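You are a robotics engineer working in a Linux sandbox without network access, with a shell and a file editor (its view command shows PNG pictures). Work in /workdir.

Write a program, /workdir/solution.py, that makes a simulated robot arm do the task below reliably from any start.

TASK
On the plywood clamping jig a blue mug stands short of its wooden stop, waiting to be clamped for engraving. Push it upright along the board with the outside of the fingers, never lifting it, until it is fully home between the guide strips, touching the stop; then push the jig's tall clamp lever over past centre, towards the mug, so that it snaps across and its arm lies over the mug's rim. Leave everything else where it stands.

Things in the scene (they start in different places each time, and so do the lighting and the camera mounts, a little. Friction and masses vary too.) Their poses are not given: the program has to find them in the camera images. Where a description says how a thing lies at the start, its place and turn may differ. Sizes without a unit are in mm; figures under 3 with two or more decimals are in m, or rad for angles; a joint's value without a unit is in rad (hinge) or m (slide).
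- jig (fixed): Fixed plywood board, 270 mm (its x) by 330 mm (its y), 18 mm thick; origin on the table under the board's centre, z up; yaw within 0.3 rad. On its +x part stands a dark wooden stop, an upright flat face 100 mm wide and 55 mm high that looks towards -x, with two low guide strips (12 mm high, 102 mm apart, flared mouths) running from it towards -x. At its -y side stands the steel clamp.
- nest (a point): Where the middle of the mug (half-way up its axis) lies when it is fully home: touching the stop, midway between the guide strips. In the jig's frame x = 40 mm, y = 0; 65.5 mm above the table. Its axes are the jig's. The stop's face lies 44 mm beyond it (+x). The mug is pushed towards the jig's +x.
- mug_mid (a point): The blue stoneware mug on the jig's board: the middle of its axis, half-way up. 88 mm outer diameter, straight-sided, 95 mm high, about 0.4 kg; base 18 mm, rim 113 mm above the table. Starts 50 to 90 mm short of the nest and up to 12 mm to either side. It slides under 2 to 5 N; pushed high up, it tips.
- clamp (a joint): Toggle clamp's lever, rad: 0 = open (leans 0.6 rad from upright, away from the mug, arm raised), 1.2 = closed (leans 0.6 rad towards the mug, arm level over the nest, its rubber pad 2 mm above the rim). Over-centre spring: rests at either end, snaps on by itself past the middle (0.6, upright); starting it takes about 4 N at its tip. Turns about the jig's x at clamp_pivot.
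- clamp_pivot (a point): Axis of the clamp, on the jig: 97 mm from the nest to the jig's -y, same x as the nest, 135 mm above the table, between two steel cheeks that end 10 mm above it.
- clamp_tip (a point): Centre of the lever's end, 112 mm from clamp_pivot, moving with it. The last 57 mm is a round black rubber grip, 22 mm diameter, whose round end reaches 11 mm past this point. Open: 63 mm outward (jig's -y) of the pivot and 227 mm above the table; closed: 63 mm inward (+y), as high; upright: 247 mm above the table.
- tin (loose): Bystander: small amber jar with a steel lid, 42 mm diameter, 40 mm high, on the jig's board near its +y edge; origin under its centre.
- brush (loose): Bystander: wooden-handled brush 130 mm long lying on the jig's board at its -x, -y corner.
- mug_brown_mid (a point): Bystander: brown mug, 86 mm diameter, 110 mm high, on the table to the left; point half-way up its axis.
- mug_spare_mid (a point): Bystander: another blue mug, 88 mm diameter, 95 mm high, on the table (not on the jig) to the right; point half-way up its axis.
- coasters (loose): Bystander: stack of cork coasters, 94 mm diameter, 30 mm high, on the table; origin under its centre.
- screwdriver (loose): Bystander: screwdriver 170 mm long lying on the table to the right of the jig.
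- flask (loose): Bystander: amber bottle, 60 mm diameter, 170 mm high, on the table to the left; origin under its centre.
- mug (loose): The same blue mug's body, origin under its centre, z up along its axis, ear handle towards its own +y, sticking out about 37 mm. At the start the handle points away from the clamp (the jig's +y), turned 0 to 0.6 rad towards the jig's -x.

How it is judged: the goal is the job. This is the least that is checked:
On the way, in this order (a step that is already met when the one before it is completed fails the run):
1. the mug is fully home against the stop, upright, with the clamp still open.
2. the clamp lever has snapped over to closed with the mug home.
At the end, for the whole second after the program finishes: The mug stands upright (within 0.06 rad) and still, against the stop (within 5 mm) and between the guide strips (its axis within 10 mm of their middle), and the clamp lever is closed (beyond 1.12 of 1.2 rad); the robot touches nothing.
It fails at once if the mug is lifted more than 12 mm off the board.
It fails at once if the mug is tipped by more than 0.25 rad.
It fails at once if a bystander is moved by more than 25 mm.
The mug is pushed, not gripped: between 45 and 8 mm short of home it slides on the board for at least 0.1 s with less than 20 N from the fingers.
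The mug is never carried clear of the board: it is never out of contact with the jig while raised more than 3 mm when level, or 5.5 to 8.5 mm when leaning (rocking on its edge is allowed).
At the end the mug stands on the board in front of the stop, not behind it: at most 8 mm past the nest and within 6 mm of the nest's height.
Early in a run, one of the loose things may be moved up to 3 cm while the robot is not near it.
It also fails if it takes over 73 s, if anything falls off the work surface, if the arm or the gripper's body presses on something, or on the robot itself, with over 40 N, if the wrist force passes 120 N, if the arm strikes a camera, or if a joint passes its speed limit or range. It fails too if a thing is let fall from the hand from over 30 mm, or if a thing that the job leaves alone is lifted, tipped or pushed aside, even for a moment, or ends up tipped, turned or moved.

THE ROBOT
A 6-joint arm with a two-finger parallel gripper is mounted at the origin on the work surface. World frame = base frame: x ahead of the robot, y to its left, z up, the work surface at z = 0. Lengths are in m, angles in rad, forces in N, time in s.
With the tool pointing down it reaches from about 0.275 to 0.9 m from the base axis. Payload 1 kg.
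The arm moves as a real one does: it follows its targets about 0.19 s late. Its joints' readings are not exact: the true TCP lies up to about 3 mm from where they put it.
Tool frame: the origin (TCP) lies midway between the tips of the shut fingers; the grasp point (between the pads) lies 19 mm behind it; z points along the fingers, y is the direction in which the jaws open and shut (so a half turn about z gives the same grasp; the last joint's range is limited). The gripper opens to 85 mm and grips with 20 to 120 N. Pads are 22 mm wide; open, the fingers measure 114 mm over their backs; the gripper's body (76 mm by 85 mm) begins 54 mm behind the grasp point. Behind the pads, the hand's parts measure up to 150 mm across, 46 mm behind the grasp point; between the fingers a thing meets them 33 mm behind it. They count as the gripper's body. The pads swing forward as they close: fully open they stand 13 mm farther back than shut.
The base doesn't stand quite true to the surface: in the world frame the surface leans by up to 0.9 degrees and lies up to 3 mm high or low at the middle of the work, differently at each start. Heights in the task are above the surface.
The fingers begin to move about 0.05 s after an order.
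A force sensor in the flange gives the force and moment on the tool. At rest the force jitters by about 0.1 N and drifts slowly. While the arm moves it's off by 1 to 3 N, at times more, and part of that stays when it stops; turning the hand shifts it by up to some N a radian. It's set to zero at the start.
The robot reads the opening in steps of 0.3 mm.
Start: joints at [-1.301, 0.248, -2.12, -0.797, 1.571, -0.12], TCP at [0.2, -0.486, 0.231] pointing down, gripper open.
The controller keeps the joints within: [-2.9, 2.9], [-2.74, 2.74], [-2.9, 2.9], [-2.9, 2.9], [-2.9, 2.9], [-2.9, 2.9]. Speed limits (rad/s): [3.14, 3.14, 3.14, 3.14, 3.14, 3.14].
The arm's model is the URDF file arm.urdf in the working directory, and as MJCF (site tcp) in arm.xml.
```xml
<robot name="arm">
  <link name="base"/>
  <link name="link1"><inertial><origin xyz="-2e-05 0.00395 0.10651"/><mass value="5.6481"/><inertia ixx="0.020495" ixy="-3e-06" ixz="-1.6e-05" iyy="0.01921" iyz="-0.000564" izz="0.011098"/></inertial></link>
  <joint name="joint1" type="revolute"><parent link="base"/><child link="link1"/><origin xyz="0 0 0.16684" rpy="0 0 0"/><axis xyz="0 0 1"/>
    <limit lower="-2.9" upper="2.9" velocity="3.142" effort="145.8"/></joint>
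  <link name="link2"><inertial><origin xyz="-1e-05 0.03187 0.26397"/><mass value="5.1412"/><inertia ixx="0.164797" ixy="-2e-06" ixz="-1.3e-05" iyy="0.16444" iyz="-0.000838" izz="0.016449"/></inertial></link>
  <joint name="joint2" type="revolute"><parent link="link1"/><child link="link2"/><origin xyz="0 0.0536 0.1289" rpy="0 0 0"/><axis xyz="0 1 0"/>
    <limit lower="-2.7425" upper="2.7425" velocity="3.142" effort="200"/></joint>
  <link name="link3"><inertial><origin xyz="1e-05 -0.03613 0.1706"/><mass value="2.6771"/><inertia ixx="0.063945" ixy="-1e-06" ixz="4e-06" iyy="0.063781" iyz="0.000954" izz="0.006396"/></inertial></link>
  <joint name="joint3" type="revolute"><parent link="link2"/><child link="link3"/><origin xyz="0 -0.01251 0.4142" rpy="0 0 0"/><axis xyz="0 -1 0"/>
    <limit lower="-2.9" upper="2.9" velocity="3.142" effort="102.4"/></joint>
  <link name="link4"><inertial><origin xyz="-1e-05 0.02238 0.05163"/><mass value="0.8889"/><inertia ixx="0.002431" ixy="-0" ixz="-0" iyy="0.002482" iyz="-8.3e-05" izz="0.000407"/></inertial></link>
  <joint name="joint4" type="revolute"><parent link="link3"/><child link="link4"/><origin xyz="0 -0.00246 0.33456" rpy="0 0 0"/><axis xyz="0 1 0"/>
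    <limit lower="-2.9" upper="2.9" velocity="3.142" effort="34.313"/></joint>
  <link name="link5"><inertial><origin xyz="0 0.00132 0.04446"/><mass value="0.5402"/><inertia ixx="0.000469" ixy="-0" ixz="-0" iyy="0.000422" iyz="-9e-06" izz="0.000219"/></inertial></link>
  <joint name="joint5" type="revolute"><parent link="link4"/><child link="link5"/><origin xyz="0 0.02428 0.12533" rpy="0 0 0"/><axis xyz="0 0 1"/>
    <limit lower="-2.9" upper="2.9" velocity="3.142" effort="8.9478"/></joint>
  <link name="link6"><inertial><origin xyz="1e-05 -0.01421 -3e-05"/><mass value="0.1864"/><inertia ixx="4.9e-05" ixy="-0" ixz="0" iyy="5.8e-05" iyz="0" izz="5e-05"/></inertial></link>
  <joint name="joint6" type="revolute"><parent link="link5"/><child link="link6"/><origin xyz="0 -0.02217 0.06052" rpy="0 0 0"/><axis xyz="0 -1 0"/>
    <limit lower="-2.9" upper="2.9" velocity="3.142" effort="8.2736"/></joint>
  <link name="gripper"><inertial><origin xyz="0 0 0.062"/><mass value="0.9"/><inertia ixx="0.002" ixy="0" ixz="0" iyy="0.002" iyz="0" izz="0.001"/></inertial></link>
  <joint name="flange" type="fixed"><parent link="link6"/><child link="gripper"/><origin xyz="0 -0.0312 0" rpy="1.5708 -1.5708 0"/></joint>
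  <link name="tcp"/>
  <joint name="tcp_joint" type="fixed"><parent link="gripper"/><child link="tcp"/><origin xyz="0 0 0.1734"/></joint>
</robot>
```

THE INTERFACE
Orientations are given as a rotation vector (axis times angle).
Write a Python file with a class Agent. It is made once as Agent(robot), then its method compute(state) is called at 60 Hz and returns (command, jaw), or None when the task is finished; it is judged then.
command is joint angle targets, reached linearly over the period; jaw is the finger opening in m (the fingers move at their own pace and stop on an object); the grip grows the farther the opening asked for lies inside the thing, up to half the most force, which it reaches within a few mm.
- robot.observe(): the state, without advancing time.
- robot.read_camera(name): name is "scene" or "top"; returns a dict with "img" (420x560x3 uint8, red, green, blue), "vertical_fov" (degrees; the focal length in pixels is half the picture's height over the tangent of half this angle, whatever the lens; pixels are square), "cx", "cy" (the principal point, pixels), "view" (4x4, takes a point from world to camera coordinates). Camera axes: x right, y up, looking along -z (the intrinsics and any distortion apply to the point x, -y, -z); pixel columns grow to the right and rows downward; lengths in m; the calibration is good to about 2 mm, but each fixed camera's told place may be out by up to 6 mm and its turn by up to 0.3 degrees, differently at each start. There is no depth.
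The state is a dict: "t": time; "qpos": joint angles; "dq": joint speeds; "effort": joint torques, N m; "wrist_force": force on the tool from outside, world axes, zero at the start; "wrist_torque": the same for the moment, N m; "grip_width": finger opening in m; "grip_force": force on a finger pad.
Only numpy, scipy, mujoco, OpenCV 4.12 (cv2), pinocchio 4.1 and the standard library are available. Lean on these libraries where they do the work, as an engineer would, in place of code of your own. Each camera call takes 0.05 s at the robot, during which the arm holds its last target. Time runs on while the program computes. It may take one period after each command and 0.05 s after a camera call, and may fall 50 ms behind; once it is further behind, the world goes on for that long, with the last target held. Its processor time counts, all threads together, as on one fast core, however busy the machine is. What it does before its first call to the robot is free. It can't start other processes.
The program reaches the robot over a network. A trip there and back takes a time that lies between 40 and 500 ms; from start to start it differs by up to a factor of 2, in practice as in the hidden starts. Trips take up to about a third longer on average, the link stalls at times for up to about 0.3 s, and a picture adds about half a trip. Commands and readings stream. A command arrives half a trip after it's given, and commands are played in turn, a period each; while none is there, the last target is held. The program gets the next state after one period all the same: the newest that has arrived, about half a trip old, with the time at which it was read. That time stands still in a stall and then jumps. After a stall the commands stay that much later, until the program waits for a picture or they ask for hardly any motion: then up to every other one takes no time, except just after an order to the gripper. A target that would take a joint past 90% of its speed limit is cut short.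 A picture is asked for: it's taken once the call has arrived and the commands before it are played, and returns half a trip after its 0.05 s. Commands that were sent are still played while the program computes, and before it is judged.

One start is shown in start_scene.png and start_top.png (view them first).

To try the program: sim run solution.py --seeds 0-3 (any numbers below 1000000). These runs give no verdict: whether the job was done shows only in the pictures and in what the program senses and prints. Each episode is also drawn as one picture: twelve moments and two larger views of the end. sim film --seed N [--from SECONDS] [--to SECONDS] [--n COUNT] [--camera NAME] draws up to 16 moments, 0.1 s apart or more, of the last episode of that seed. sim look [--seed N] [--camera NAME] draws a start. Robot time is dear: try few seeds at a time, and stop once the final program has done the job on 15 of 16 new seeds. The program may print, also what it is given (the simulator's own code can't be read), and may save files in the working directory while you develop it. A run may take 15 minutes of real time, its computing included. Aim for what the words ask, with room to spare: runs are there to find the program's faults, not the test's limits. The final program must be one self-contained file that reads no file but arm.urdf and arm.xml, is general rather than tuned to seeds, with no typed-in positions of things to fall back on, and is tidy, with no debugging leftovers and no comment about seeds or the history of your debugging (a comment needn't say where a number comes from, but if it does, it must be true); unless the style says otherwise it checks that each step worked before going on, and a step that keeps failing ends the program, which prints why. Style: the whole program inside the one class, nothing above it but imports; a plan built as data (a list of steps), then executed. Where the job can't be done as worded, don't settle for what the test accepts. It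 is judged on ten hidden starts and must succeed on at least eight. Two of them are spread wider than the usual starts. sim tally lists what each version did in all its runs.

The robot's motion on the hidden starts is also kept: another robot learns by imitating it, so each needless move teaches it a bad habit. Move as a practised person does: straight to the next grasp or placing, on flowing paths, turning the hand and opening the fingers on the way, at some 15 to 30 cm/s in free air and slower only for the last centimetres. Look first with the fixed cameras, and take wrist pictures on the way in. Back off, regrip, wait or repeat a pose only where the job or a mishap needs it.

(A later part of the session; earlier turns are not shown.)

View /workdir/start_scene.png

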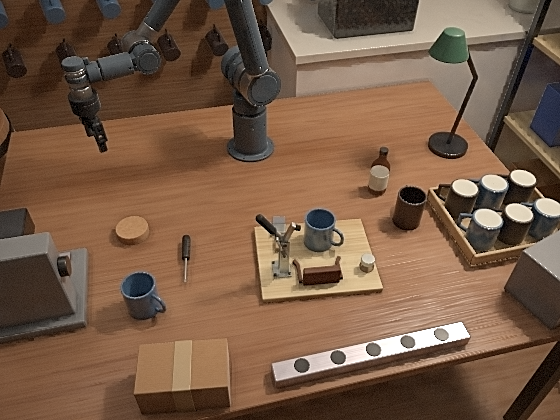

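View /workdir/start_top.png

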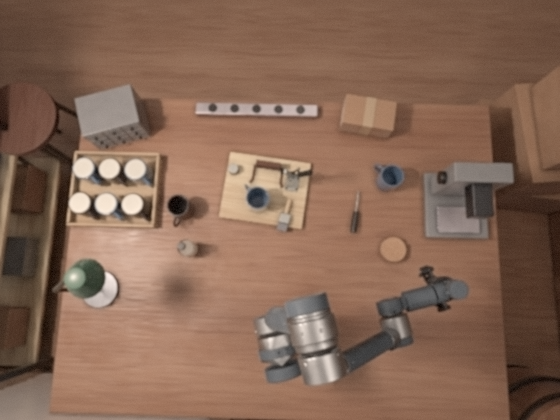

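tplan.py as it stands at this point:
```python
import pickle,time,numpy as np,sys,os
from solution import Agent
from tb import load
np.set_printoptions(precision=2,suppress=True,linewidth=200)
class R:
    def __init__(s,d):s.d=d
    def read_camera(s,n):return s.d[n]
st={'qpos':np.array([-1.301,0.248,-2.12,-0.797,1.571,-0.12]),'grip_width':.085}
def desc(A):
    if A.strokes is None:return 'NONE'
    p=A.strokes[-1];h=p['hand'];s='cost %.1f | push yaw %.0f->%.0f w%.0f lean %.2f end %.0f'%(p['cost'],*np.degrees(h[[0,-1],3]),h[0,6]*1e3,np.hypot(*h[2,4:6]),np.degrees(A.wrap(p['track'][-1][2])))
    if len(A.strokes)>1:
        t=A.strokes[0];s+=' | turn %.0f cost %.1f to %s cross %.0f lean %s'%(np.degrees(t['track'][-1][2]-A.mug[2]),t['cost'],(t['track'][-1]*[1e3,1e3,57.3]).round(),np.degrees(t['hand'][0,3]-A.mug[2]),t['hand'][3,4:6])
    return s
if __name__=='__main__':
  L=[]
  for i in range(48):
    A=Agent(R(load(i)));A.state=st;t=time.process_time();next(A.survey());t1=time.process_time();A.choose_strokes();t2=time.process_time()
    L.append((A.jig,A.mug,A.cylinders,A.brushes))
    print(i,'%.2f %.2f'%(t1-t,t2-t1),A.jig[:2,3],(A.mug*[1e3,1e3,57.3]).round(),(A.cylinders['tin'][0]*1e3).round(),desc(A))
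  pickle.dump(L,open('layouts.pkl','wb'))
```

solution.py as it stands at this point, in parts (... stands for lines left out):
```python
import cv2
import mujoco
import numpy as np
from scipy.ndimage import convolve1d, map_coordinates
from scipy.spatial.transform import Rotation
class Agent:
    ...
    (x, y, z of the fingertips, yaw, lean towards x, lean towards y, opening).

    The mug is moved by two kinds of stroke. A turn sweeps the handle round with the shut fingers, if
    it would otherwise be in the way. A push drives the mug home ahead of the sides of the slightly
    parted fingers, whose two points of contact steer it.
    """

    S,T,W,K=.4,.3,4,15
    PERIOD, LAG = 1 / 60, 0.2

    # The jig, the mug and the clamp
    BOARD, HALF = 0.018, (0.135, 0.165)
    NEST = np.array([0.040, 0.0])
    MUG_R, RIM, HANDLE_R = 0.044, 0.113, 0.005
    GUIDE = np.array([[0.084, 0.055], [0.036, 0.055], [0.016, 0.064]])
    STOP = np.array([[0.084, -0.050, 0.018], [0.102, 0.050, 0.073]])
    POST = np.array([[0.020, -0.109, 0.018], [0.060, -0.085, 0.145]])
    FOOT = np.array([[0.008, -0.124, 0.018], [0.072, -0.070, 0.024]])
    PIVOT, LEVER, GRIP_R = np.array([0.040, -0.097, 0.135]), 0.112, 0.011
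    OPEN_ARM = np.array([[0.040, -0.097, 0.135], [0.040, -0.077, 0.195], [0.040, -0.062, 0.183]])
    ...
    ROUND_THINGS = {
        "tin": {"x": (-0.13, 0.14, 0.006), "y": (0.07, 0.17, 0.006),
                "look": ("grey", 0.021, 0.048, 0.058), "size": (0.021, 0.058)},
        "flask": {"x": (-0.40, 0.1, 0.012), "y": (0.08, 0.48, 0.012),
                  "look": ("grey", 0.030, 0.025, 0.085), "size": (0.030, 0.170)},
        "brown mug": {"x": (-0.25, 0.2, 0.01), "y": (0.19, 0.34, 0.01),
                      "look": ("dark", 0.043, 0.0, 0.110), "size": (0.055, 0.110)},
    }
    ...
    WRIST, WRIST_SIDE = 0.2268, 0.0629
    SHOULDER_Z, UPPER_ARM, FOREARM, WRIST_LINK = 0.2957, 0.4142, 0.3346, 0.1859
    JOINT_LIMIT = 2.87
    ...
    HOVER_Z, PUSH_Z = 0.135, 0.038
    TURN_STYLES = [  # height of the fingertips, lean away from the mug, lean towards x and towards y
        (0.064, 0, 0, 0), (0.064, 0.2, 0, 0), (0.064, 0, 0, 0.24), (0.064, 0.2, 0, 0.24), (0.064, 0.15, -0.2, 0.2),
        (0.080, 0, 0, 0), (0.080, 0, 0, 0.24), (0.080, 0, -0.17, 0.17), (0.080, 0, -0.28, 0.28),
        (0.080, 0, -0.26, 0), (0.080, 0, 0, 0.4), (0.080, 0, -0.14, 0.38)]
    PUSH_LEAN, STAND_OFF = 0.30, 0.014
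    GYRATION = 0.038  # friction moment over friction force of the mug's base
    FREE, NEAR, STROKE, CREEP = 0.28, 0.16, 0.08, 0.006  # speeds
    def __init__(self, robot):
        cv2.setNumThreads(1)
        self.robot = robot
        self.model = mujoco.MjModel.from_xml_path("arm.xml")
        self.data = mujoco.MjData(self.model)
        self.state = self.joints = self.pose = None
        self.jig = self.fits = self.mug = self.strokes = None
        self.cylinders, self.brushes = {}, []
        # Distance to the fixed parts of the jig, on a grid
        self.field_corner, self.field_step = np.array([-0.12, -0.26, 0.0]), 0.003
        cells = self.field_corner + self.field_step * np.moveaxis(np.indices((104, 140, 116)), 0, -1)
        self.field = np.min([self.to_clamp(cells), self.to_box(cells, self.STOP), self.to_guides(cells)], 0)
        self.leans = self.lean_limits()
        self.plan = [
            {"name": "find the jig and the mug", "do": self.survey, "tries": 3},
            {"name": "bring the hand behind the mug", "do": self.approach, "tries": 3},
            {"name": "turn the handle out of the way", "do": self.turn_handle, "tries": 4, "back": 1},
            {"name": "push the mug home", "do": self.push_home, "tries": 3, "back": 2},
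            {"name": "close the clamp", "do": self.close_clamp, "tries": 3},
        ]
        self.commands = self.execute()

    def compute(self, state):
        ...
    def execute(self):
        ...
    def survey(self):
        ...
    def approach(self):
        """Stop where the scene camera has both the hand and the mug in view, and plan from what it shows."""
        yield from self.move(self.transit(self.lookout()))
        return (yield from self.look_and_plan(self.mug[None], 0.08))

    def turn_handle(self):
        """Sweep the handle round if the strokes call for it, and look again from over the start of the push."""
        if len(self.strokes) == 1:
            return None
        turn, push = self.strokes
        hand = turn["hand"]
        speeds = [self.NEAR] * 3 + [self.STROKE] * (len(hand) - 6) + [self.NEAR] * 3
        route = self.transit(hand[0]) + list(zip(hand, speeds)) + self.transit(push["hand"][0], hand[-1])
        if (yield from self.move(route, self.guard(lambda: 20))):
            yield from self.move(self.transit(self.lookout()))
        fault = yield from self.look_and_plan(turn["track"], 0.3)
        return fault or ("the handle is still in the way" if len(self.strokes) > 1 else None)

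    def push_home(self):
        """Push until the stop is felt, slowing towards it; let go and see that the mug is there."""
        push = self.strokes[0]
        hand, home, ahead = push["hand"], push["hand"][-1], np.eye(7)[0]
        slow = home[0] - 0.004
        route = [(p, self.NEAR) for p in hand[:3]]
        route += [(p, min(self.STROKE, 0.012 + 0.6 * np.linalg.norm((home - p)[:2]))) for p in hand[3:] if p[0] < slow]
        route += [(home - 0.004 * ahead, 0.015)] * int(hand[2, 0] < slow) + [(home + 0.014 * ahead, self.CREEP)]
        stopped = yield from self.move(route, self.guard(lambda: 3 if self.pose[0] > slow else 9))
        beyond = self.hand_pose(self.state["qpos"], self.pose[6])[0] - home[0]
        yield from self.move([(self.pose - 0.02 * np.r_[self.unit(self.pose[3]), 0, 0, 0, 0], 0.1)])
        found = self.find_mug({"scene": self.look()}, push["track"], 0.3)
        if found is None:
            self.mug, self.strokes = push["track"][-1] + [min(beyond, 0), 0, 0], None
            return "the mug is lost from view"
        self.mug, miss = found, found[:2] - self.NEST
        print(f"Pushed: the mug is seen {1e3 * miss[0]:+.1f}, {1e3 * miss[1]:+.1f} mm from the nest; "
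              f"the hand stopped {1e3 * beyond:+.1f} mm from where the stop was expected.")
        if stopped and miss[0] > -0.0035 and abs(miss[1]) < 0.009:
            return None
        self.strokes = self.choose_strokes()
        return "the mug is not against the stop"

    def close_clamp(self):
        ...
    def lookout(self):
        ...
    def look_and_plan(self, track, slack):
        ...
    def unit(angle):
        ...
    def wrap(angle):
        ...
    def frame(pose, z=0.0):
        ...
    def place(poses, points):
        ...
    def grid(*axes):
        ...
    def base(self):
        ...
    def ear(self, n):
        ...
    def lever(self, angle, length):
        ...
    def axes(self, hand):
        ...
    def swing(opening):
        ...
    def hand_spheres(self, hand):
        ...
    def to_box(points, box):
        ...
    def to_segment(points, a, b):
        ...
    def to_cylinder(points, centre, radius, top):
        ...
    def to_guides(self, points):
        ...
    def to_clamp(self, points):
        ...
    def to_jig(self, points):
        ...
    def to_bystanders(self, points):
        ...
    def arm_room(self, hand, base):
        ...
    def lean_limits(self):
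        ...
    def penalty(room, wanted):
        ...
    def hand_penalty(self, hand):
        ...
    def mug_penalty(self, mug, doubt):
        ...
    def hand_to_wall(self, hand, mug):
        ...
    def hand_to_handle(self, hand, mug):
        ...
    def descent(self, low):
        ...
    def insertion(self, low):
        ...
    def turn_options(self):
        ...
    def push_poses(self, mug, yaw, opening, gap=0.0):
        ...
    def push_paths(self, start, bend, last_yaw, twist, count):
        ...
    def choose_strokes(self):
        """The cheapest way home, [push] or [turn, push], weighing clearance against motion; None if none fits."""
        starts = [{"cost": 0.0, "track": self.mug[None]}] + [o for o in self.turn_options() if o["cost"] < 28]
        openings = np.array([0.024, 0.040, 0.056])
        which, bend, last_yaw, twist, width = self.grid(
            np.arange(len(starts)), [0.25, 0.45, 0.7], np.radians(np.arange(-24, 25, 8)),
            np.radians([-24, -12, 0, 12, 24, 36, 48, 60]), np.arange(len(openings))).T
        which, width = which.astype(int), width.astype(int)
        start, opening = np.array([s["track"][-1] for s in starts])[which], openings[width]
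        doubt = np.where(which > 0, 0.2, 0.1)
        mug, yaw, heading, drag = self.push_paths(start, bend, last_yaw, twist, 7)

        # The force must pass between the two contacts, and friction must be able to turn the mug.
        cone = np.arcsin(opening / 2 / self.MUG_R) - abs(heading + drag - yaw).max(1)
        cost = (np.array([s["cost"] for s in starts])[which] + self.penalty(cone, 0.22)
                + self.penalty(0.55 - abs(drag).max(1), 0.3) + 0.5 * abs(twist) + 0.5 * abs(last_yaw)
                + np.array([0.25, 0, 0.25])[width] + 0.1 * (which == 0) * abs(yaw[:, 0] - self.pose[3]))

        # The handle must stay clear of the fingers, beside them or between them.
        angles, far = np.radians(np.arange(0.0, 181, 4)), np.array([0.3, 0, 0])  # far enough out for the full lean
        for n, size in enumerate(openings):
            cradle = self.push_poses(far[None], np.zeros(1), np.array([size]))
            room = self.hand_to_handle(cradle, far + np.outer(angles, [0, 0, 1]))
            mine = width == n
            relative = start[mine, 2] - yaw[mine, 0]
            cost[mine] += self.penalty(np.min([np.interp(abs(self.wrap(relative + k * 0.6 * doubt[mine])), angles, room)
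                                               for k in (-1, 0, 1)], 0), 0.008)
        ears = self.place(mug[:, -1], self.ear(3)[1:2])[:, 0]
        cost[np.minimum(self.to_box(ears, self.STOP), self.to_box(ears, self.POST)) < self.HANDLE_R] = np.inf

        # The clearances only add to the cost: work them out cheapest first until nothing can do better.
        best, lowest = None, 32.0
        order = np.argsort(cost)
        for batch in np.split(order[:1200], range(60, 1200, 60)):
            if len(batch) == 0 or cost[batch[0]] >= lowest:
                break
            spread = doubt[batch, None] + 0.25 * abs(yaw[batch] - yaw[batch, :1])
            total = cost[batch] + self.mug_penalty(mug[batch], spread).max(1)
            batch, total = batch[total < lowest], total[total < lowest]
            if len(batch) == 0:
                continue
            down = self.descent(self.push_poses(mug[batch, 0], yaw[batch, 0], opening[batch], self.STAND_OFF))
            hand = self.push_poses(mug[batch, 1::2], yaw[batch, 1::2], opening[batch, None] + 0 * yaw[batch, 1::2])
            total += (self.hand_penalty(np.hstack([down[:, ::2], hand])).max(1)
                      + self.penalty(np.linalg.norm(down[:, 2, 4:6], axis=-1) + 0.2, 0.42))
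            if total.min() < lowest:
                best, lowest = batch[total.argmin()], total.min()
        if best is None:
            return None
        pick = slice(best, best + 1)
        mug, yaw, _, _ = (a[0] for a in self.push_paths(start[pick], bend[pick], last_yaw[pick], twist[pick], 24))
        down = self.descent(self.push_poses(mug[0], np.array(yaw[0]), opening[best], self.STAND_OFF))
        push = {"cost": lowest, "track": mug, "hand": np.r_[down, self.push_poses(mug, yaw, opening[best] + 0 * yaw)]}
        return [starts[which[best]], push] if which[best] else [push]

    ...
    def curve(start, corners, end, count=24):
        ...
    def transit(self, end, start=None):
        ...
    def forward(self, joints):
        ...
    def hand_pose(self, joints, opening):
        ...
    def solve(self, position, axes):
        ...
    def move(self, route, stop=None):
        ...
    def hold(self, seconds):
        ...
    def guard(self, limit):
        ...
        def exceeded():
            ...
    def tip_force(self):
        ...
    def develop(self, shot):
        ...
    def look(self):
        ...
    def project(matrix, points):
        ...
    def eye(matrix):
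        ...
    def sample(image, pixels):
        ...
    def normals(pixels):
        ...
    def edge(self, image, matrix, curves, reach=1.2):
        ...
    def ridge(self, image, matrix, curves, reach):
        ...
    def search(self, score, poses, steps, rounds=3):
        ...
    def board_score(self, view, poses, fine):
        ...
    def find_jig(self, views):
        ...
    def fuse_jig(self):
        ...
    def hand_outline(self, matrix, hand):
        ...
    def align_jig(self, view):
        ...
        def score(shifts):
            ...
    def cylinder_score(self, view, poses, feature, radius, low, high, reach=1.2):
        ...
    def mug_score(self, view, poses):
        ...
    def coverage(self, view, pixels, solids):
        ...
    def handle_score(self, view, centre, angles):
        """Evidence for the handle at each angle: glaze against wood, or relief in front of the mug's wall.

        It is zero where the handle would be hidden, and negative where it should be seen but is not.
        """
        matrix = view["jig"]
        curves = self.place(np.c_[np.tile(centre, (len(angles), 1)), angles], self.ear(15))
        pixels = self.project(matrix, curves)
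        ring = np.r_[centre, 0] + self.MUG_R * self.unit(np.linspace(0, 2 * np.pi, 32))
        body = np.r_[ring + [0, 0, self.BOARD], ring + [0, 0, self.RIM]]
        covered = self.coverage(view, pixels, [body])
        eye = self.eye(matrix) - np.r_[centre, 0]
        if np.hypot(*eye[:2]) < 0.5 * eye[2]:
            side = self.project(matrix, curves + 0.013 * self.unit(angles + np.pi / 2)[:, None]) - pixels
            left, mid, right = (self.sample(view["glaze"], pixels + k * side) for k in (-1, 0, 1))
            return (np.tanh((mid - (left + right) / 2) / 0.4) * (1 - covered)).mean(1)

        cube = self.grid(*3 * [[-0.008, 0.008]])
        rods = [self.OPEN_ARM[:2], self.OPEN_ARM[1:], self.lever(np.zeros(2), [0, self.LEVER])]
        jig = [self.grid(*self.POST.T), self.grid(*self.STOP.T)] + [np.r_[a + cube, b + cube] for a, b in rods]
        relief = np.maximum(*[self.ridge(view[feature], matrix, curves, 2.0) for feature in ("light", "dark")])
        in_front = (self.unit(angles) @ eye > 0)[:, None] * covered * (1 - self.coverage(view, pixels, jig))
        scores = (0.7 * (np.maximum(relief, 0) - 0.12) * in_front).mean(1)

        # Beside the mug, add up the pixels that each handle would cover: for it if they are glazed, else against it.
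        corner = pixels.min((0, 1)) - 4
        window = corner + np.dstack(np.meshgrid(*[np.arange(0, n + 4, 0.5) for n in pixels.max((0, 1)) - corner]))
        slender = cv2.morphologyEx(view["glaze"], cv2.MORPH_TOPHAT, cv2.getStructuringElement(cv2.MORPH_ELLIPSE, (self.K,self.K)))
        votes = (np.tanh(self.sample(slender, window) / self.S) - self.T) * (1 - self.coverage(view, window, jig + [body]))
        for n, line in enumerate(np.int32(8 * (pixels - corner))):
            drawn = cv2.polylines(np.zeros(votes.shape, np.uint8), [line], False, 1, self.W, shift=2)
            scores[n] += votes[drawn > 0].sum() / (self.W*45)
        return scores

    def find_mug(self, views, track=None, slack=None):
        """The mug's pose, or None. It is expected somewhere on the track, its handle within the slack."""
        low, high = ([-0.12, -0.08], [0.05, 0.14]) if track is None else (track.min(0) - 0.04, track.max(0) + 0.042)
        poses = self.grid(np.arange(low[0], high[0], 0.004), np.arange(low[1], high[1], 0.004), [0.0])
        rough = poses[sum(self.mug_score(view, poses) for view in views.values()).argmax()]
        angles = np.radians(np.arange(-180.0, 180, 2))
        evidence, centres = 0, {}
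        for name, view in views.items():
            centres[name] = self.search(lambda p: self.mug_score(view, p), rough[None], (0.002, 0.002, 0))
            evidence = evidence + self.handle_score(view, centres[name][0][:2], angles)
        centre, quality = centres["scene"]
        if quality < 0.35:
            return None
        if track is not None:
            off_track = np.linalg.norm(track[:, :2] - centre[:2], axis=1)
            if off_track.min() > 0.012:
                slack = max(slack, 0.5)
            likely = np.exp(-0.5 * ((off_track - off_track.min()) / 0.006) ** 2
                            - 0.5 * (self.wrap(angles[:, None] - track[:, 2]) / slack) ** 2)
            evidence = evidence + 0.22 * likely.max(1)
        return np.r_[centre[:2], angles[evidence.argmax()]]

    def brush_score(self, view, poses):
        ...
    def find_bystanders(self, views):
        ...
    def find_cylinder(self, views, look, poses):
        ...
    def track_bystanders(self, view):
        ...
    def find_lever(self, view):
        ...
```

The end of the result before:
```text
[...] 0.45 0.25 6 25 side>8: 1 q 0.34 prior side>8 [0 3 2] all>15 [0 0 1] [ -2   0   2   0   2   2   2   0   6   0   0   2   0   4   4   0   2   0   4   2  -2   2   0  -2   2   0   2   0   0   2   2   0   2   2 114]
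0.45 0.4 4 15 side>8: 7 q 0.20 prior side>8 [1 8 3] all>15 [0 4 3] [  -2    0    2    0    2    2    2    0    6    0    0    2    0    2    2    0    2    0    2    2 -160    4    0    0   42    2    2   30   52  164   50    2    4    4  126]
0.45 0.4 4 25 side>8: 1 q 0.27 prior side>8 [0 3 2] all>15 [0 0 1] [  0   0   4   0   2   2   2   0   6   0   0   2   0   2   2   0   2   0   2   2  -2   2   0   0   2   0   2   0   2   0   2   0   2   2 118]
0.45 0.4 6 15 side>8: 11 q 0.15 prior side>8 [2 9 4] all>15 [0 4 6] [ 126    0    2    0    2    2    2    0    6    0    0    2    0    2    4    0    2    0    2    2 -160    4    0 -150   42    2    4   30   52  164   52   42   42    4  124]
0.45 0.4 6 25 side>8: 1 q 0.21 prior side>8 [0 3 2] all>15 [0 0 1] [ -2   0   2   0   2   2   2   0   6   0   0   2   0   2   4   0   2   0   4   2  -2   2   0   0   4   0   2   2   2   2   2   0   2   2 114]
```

```bash
cd /workdir; python - <<'E'
s=open('solution.py').read()
def rep(a,b,n=1):
    global s
    assert a in s,a
    s=s.replace(a,b)
rep("    S,T,W,K=.4,.3,4,15\n","")
rep('''        slender = cv2.morphologyEx(view["glaze"], cv2.MORPH_TOPHAT, cv2.getStructuringElement(cv2.MORPH_ELLIPSE, (self.K,self.K)))
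        votes = (np.tanh(self.sample(slender, window) / self.S) - self.T) * (1 - self.coverage(view, window, jig + [body]))
''','''        disc = cv2.getStructuringElement(cv2.MORPH_ELLIPSE, (15, 15))
        slender = self.sample(cv2.morphologyEx(view["glaze"], cv2.MORPH_TOPHAT, disc), window)
        votes = (np.tanh(slender / 0.25) - 0.25) * (1 - self.coverage(view, window, jig + [body]))
''')
rep("False, 1, self.W, shift","False, 1, 4, shift");rep("(self.W*45)","180")
rep("evidence + 0.22 * likely","evidence + 0.17 * likely")
rep('''            if off_track.min() > 0.012:
                slack = max(slack, 0.5)
''','''            if slack == 0 and off_track[0] < 0.005:
                return np.r_[centre[:2], track[0, 2]]
            slack = max(slack, 0.2)
''')
rep('''        """The mug's pose, or None. It is expected somewhere on the track, its handle within the slack."""''','''        """The mug's pose, or None. It is expected somewhere on the track, its handle within the slack.

        With no slack, the handle's direction stands as long as the mug has not been moved.
        """''')
rep("self.look_and_plan(self.mug[None], 0.08)","self.look_and_plan(self.mug[None], 0.3 if self.touched else 0)")
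rep("        self.cylinders, self.brushes = {}, []\n","        self.cylinders, self.brushes, self.touched = {}, [], False\n")
rep("        turn, push = self.strokes\n","        turn, push = self.strokes\n        self.touched = True\n")
rep("        push = self.strokes[0]\n","        push = self.strokes[0]\n        self.touched = True\n")
rep('''            cradle = self.push_poses(far[None], np.zeros(1), np.array([size]))
            room = self.hand_to_handle(cradle, far + np.outer(angles, [0, 0, 1]))
''','''            cradle, low = (self.push_poses(far, np.array(0.0), size, gap) for gap in (0.0, self.STAND_OFF))
            poses = np.r_[[cradle], np.linspace(*self.descent(low)[1:], 4)]
            room = self.hand_to_handle(poses[:, None], far + np.outer(angles, [0, 0, 1])).min(0)
''')
rep("for k in (-1, 0, 1)], 0), 0.008)","for k in (-1, 0, 1)], 0), 0.009)")
rep("clear of the fingers, beside them or between them.","clear of the fingers, beside them or between them, also as they come down.")
open('solution.py','w').write(s)
E
awk 'length>120{print FILENAME":"FNR": "length}' solution.py
cat > th4.py <<'E'
from tplan import *
A=Agent(None);A.jig=A.frame([.55,.03,0]);A.cylinders={'tin':(np.array([.02,.138]),.021,.058)};A.brushes=[np.array([-.125,-.095,0])]
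for y in(0,35):
  for th in range(100,262,10):
    A.mug=np.array([-50,y,th])/[1e3,1e3,57.3];A.pose=None;A.pose=A.hand_pose(st['qpos'],.085);A.strokes=A.choose_strokes();p=A.strokes[-1];h=p['hand']
    P=np.r_[np.linspace(h[0],h[1],8),np.linspace(h[1],h[2],8),np.linspace(h[2],h[3],4)]
    print(y,th,'room %.0f'%(A.hand_to_handle(P,p['track'][0]).min()*1e3),desc(A)[:110])
E=[]
for i in range(80):
    d=load(i);V={n:A.develop(d[n]) for n in('top','scene')};A.fits,q=A.find_jig(V)
    for n in V:V[n]['jig']=V[n]['world']@A.frame(A.fits[n]['pose'])
    m=A.find_mug(V);ang=np.radians(np.arange(-180.,180,2));ct=A.search(lambda p:A.mug_score(V['top'],p),(m*[1,1,0])[None],(.002,.002,0))[0]
    E.append(np.degrees(A.wrap(m[2]-ang[A.handle_score(V['top'],ct[:2],ang).argmax()])))
print(np.round(E).astype(int))
E
python th4.py;  OMP_NUM_THREADS=1 python trand.py 2 0.02 150 | cut -c1-200
```

```text
0 100 room 36 cost 0.1 | push yaw 0->0 w40 lean 0.30 end 100
0 110 room 27 cost 0.1 | push yaw 0->0 w40 lean 0.30 end 110
0 120 room 16 cost 0.1 | push yaw 0->0 w40 lean 0.30 end 120
0 130 room 13 cost 0.2 | push yaw 8->8 w40 lean 0.30 end 130
0 140 room 12 cost 0.7 | push yaw 24->24 w56 lean 0.30 end 140
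0 150 room 12 cost 0.5 | push yaw -24->-24 w56 lean 0.30 end 150
0 160 room 14 cost 0.5 | push yaw -16->-16 w56 lean 0.30 end 160
0 170 room 11 cost 0.4 | push yaw -8->-8 w40 lean 0.30 end 170
0 180 room 13 cost 0.1 | push yaw 0->0 w40 lean 0.30 end 180
0 190 room 11 cost 0.4 | push yaw 8->8 w40 lean 0.30 end -170
0 200 room 14 cost 0.5 | push yaw 16->16 w56 lean 0.30 end -160
0 210 room 12 cost 0.6 | push yaw 24->24 w56 lean 0.30 end -150
0 220 room 12 cost 0.7 | push yaw -24->-24 w56 lean 0.30 end -140
0 230 room 13 cost 0.2 | push yaw -8->-8 w40 lean 0.30 end -130
0 240 room 16 cost 0.1 | push yaw 0->0 w40 lean 0.30 end -120
0 250 room 23 cost 0.3 | push yaw 4->-8 w40 lean 0.30 end -122
0 260 room 29 cost 0.6 | push yaw 8->-16 w40 lean 0.30 end -124
35 100 room 25 cost 0.3 | push yaw -12->0 w40 lean 0.30 end 112
35 110 room 13 cost 0.3 | push yaw -12->0 w40 lean 0.30 end 122
35 120 room 12 cost 0.9 | push yaw 4->16 w56 lean 0.30 end 132
35 130 room 12 cost 0.7 | push yaw -44->-8 w56 lean 0.30 end 166
35 140 room 14 cost 0.6 | push yaw -36->-24 w56 lean 0.30 end 152
35 150 room 12 cost 0.5 | push yaw -24->-24 w56 lean 0.30 end 150
35 160 room 13 cost 0.3 | push yaw -20->-8 w40 lean 0.30 end 172
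35 170 room 15 cost 0.5 | push yaw -12->0 w56 lean 0.30 end -178
35 180 room 17 cost 0.4 | push yaw 0->0 w56 lean 0.30 end 180
35 190 room 12 cost 0.8 | push yaw 4->16 w56 lean 0.30 end -158
35 200 room 21 cost 0.6 | push yaw -44->-8 w40 lean 0.30 end -124
35 210 room 18 cost 0.3 | push yaw -32->-8 w40 lean 0.30 end -126
35 220 room 16 cost 0.3 | push yaw -20->-8 w40 lean 0.30 end -128
35 230 room 18 cost 0.3 | push yaw -12->0 w40 lean 0.30 end -118
35 240 room 32 cost 0.4 | push yaw -16->-16 w40 lean 0.30 end -120
35 250 room 22 cost 0.7 | push yaw -4->-16 w56 lean 0.30 end -122
35 260 room 30 cost 1.1 | push yaw -4->-16 w56 lean 0.30 end -112
[ 0  2  2  0  0  0  0  0 -6  0  0  0  0  0  0 -2  2  2  0 -2  0  0  0 -2 -4  0  0  0  0  2 -2 -2  0  2  0  0 -2  0  0 -2  2  0  0  0  2 -2 -2  2  2  0  0  0  2  0  4  0  0  0  0  2  0  0  2  0  2  0
  2  2  0  0 -2  0  0  0  0  0 -2  0  0  0]
[[0.28 0.29 0.3  0.32 0.33 0.34 0.35 0.36 0.38 0.39 0.4  0.41 0.42 0.44 0.45 0.46 0.47 0.48 0.5 ]
 [0.   0.   0.   0.   0.   0.02 0.11 0.21 0.28 0.3  0.3  0.3  0.3  0.3  0.3  0.3  0.3  0.3  0.3 ]]
4 [ 0.47 -0.09] [-41. -16. -14.] [ -3. 138.] cost 19.5 | push yaw 0->-24 w56 lean 0.30 end -74 | turn -36 cost 14.2 to [-48. -27. -50.] cross 0 lean [-0.14  0.38] [1.3  1.21 2.77 2.6  1.76 0.71] err 0
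44 [0.6  0.11] [-39.  -6. -33.] [-44. 138.] cost 8.3 | push yaw 16->-8 w40 lean 0.30 end -81 | turn -24 cost 6.3 to [-45. -12. -57.] cross 0 lean [-0.14  0.38] [1.3  0.97 2.49 2.06 1.7  0.93] err 0.0
50 [ 0.58 -0.03] [-22.  -4. -29.] [ 20. 138.] cost 20.8 | push yaw 16->-8 w40 lean 0.30 end -77 | turn -24 cost 16.9 to [-27. -11. -53.] cross 0 lean [-0.28  0.28] [1.3  0.96 2.41 1.98 1.79 0.87] err 
51 [0.51 0.01] [-75.   1. -98.] [ -5. 138.] cost 0.6 | push yaw 8->-16 w40 lean 0.26 end -122 [1.3  1.29 2.81 2.75 1.6  0.39] err 1.2
75 [ 0.49 -0.09] [-35.  34.  21.] [ 25. 138.] cost 2.1 | push yaw -24->0 w40 lean 0.29 end 81 | turn 36 cost 1.8 to [-43.  44.  57.] cross -90 lean [0.19 0.07] [1.3  1.27 2.79 2.73 1.74 0.85] err 1.3
79 [0.45 0.14] [-36.  -9. -25.] [ 21. 138.] cost 8.0 | push yaw 16->-8 w40 lean 0.27 end -73 | turn -24 cost 4.9 to [-41. -15. -49.] cross 0 lean [-0.14  0.38] [1.3  1.26 2.8  2.72 1.57 1.35] err 0.5
91 [0.59 0.04] [-25.  -5. -11.] [ 26. 138.] cost 9.5 | push yaw -8->-8 w40 lean 0.30 end 85 | turn 96 cost 9.4 to [-43.  19.  85.] cross -90 lean [0.  0.4] [1.3  1.   2.48 2.16 1.61 1.6 ] err 0.0
[(4, np.float64(0.10666666666666667)), (8, np.float64(0.03333333333333333)), (14, np.float64(0.013333333333333334)), (25, np.float64(0.0))]
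```

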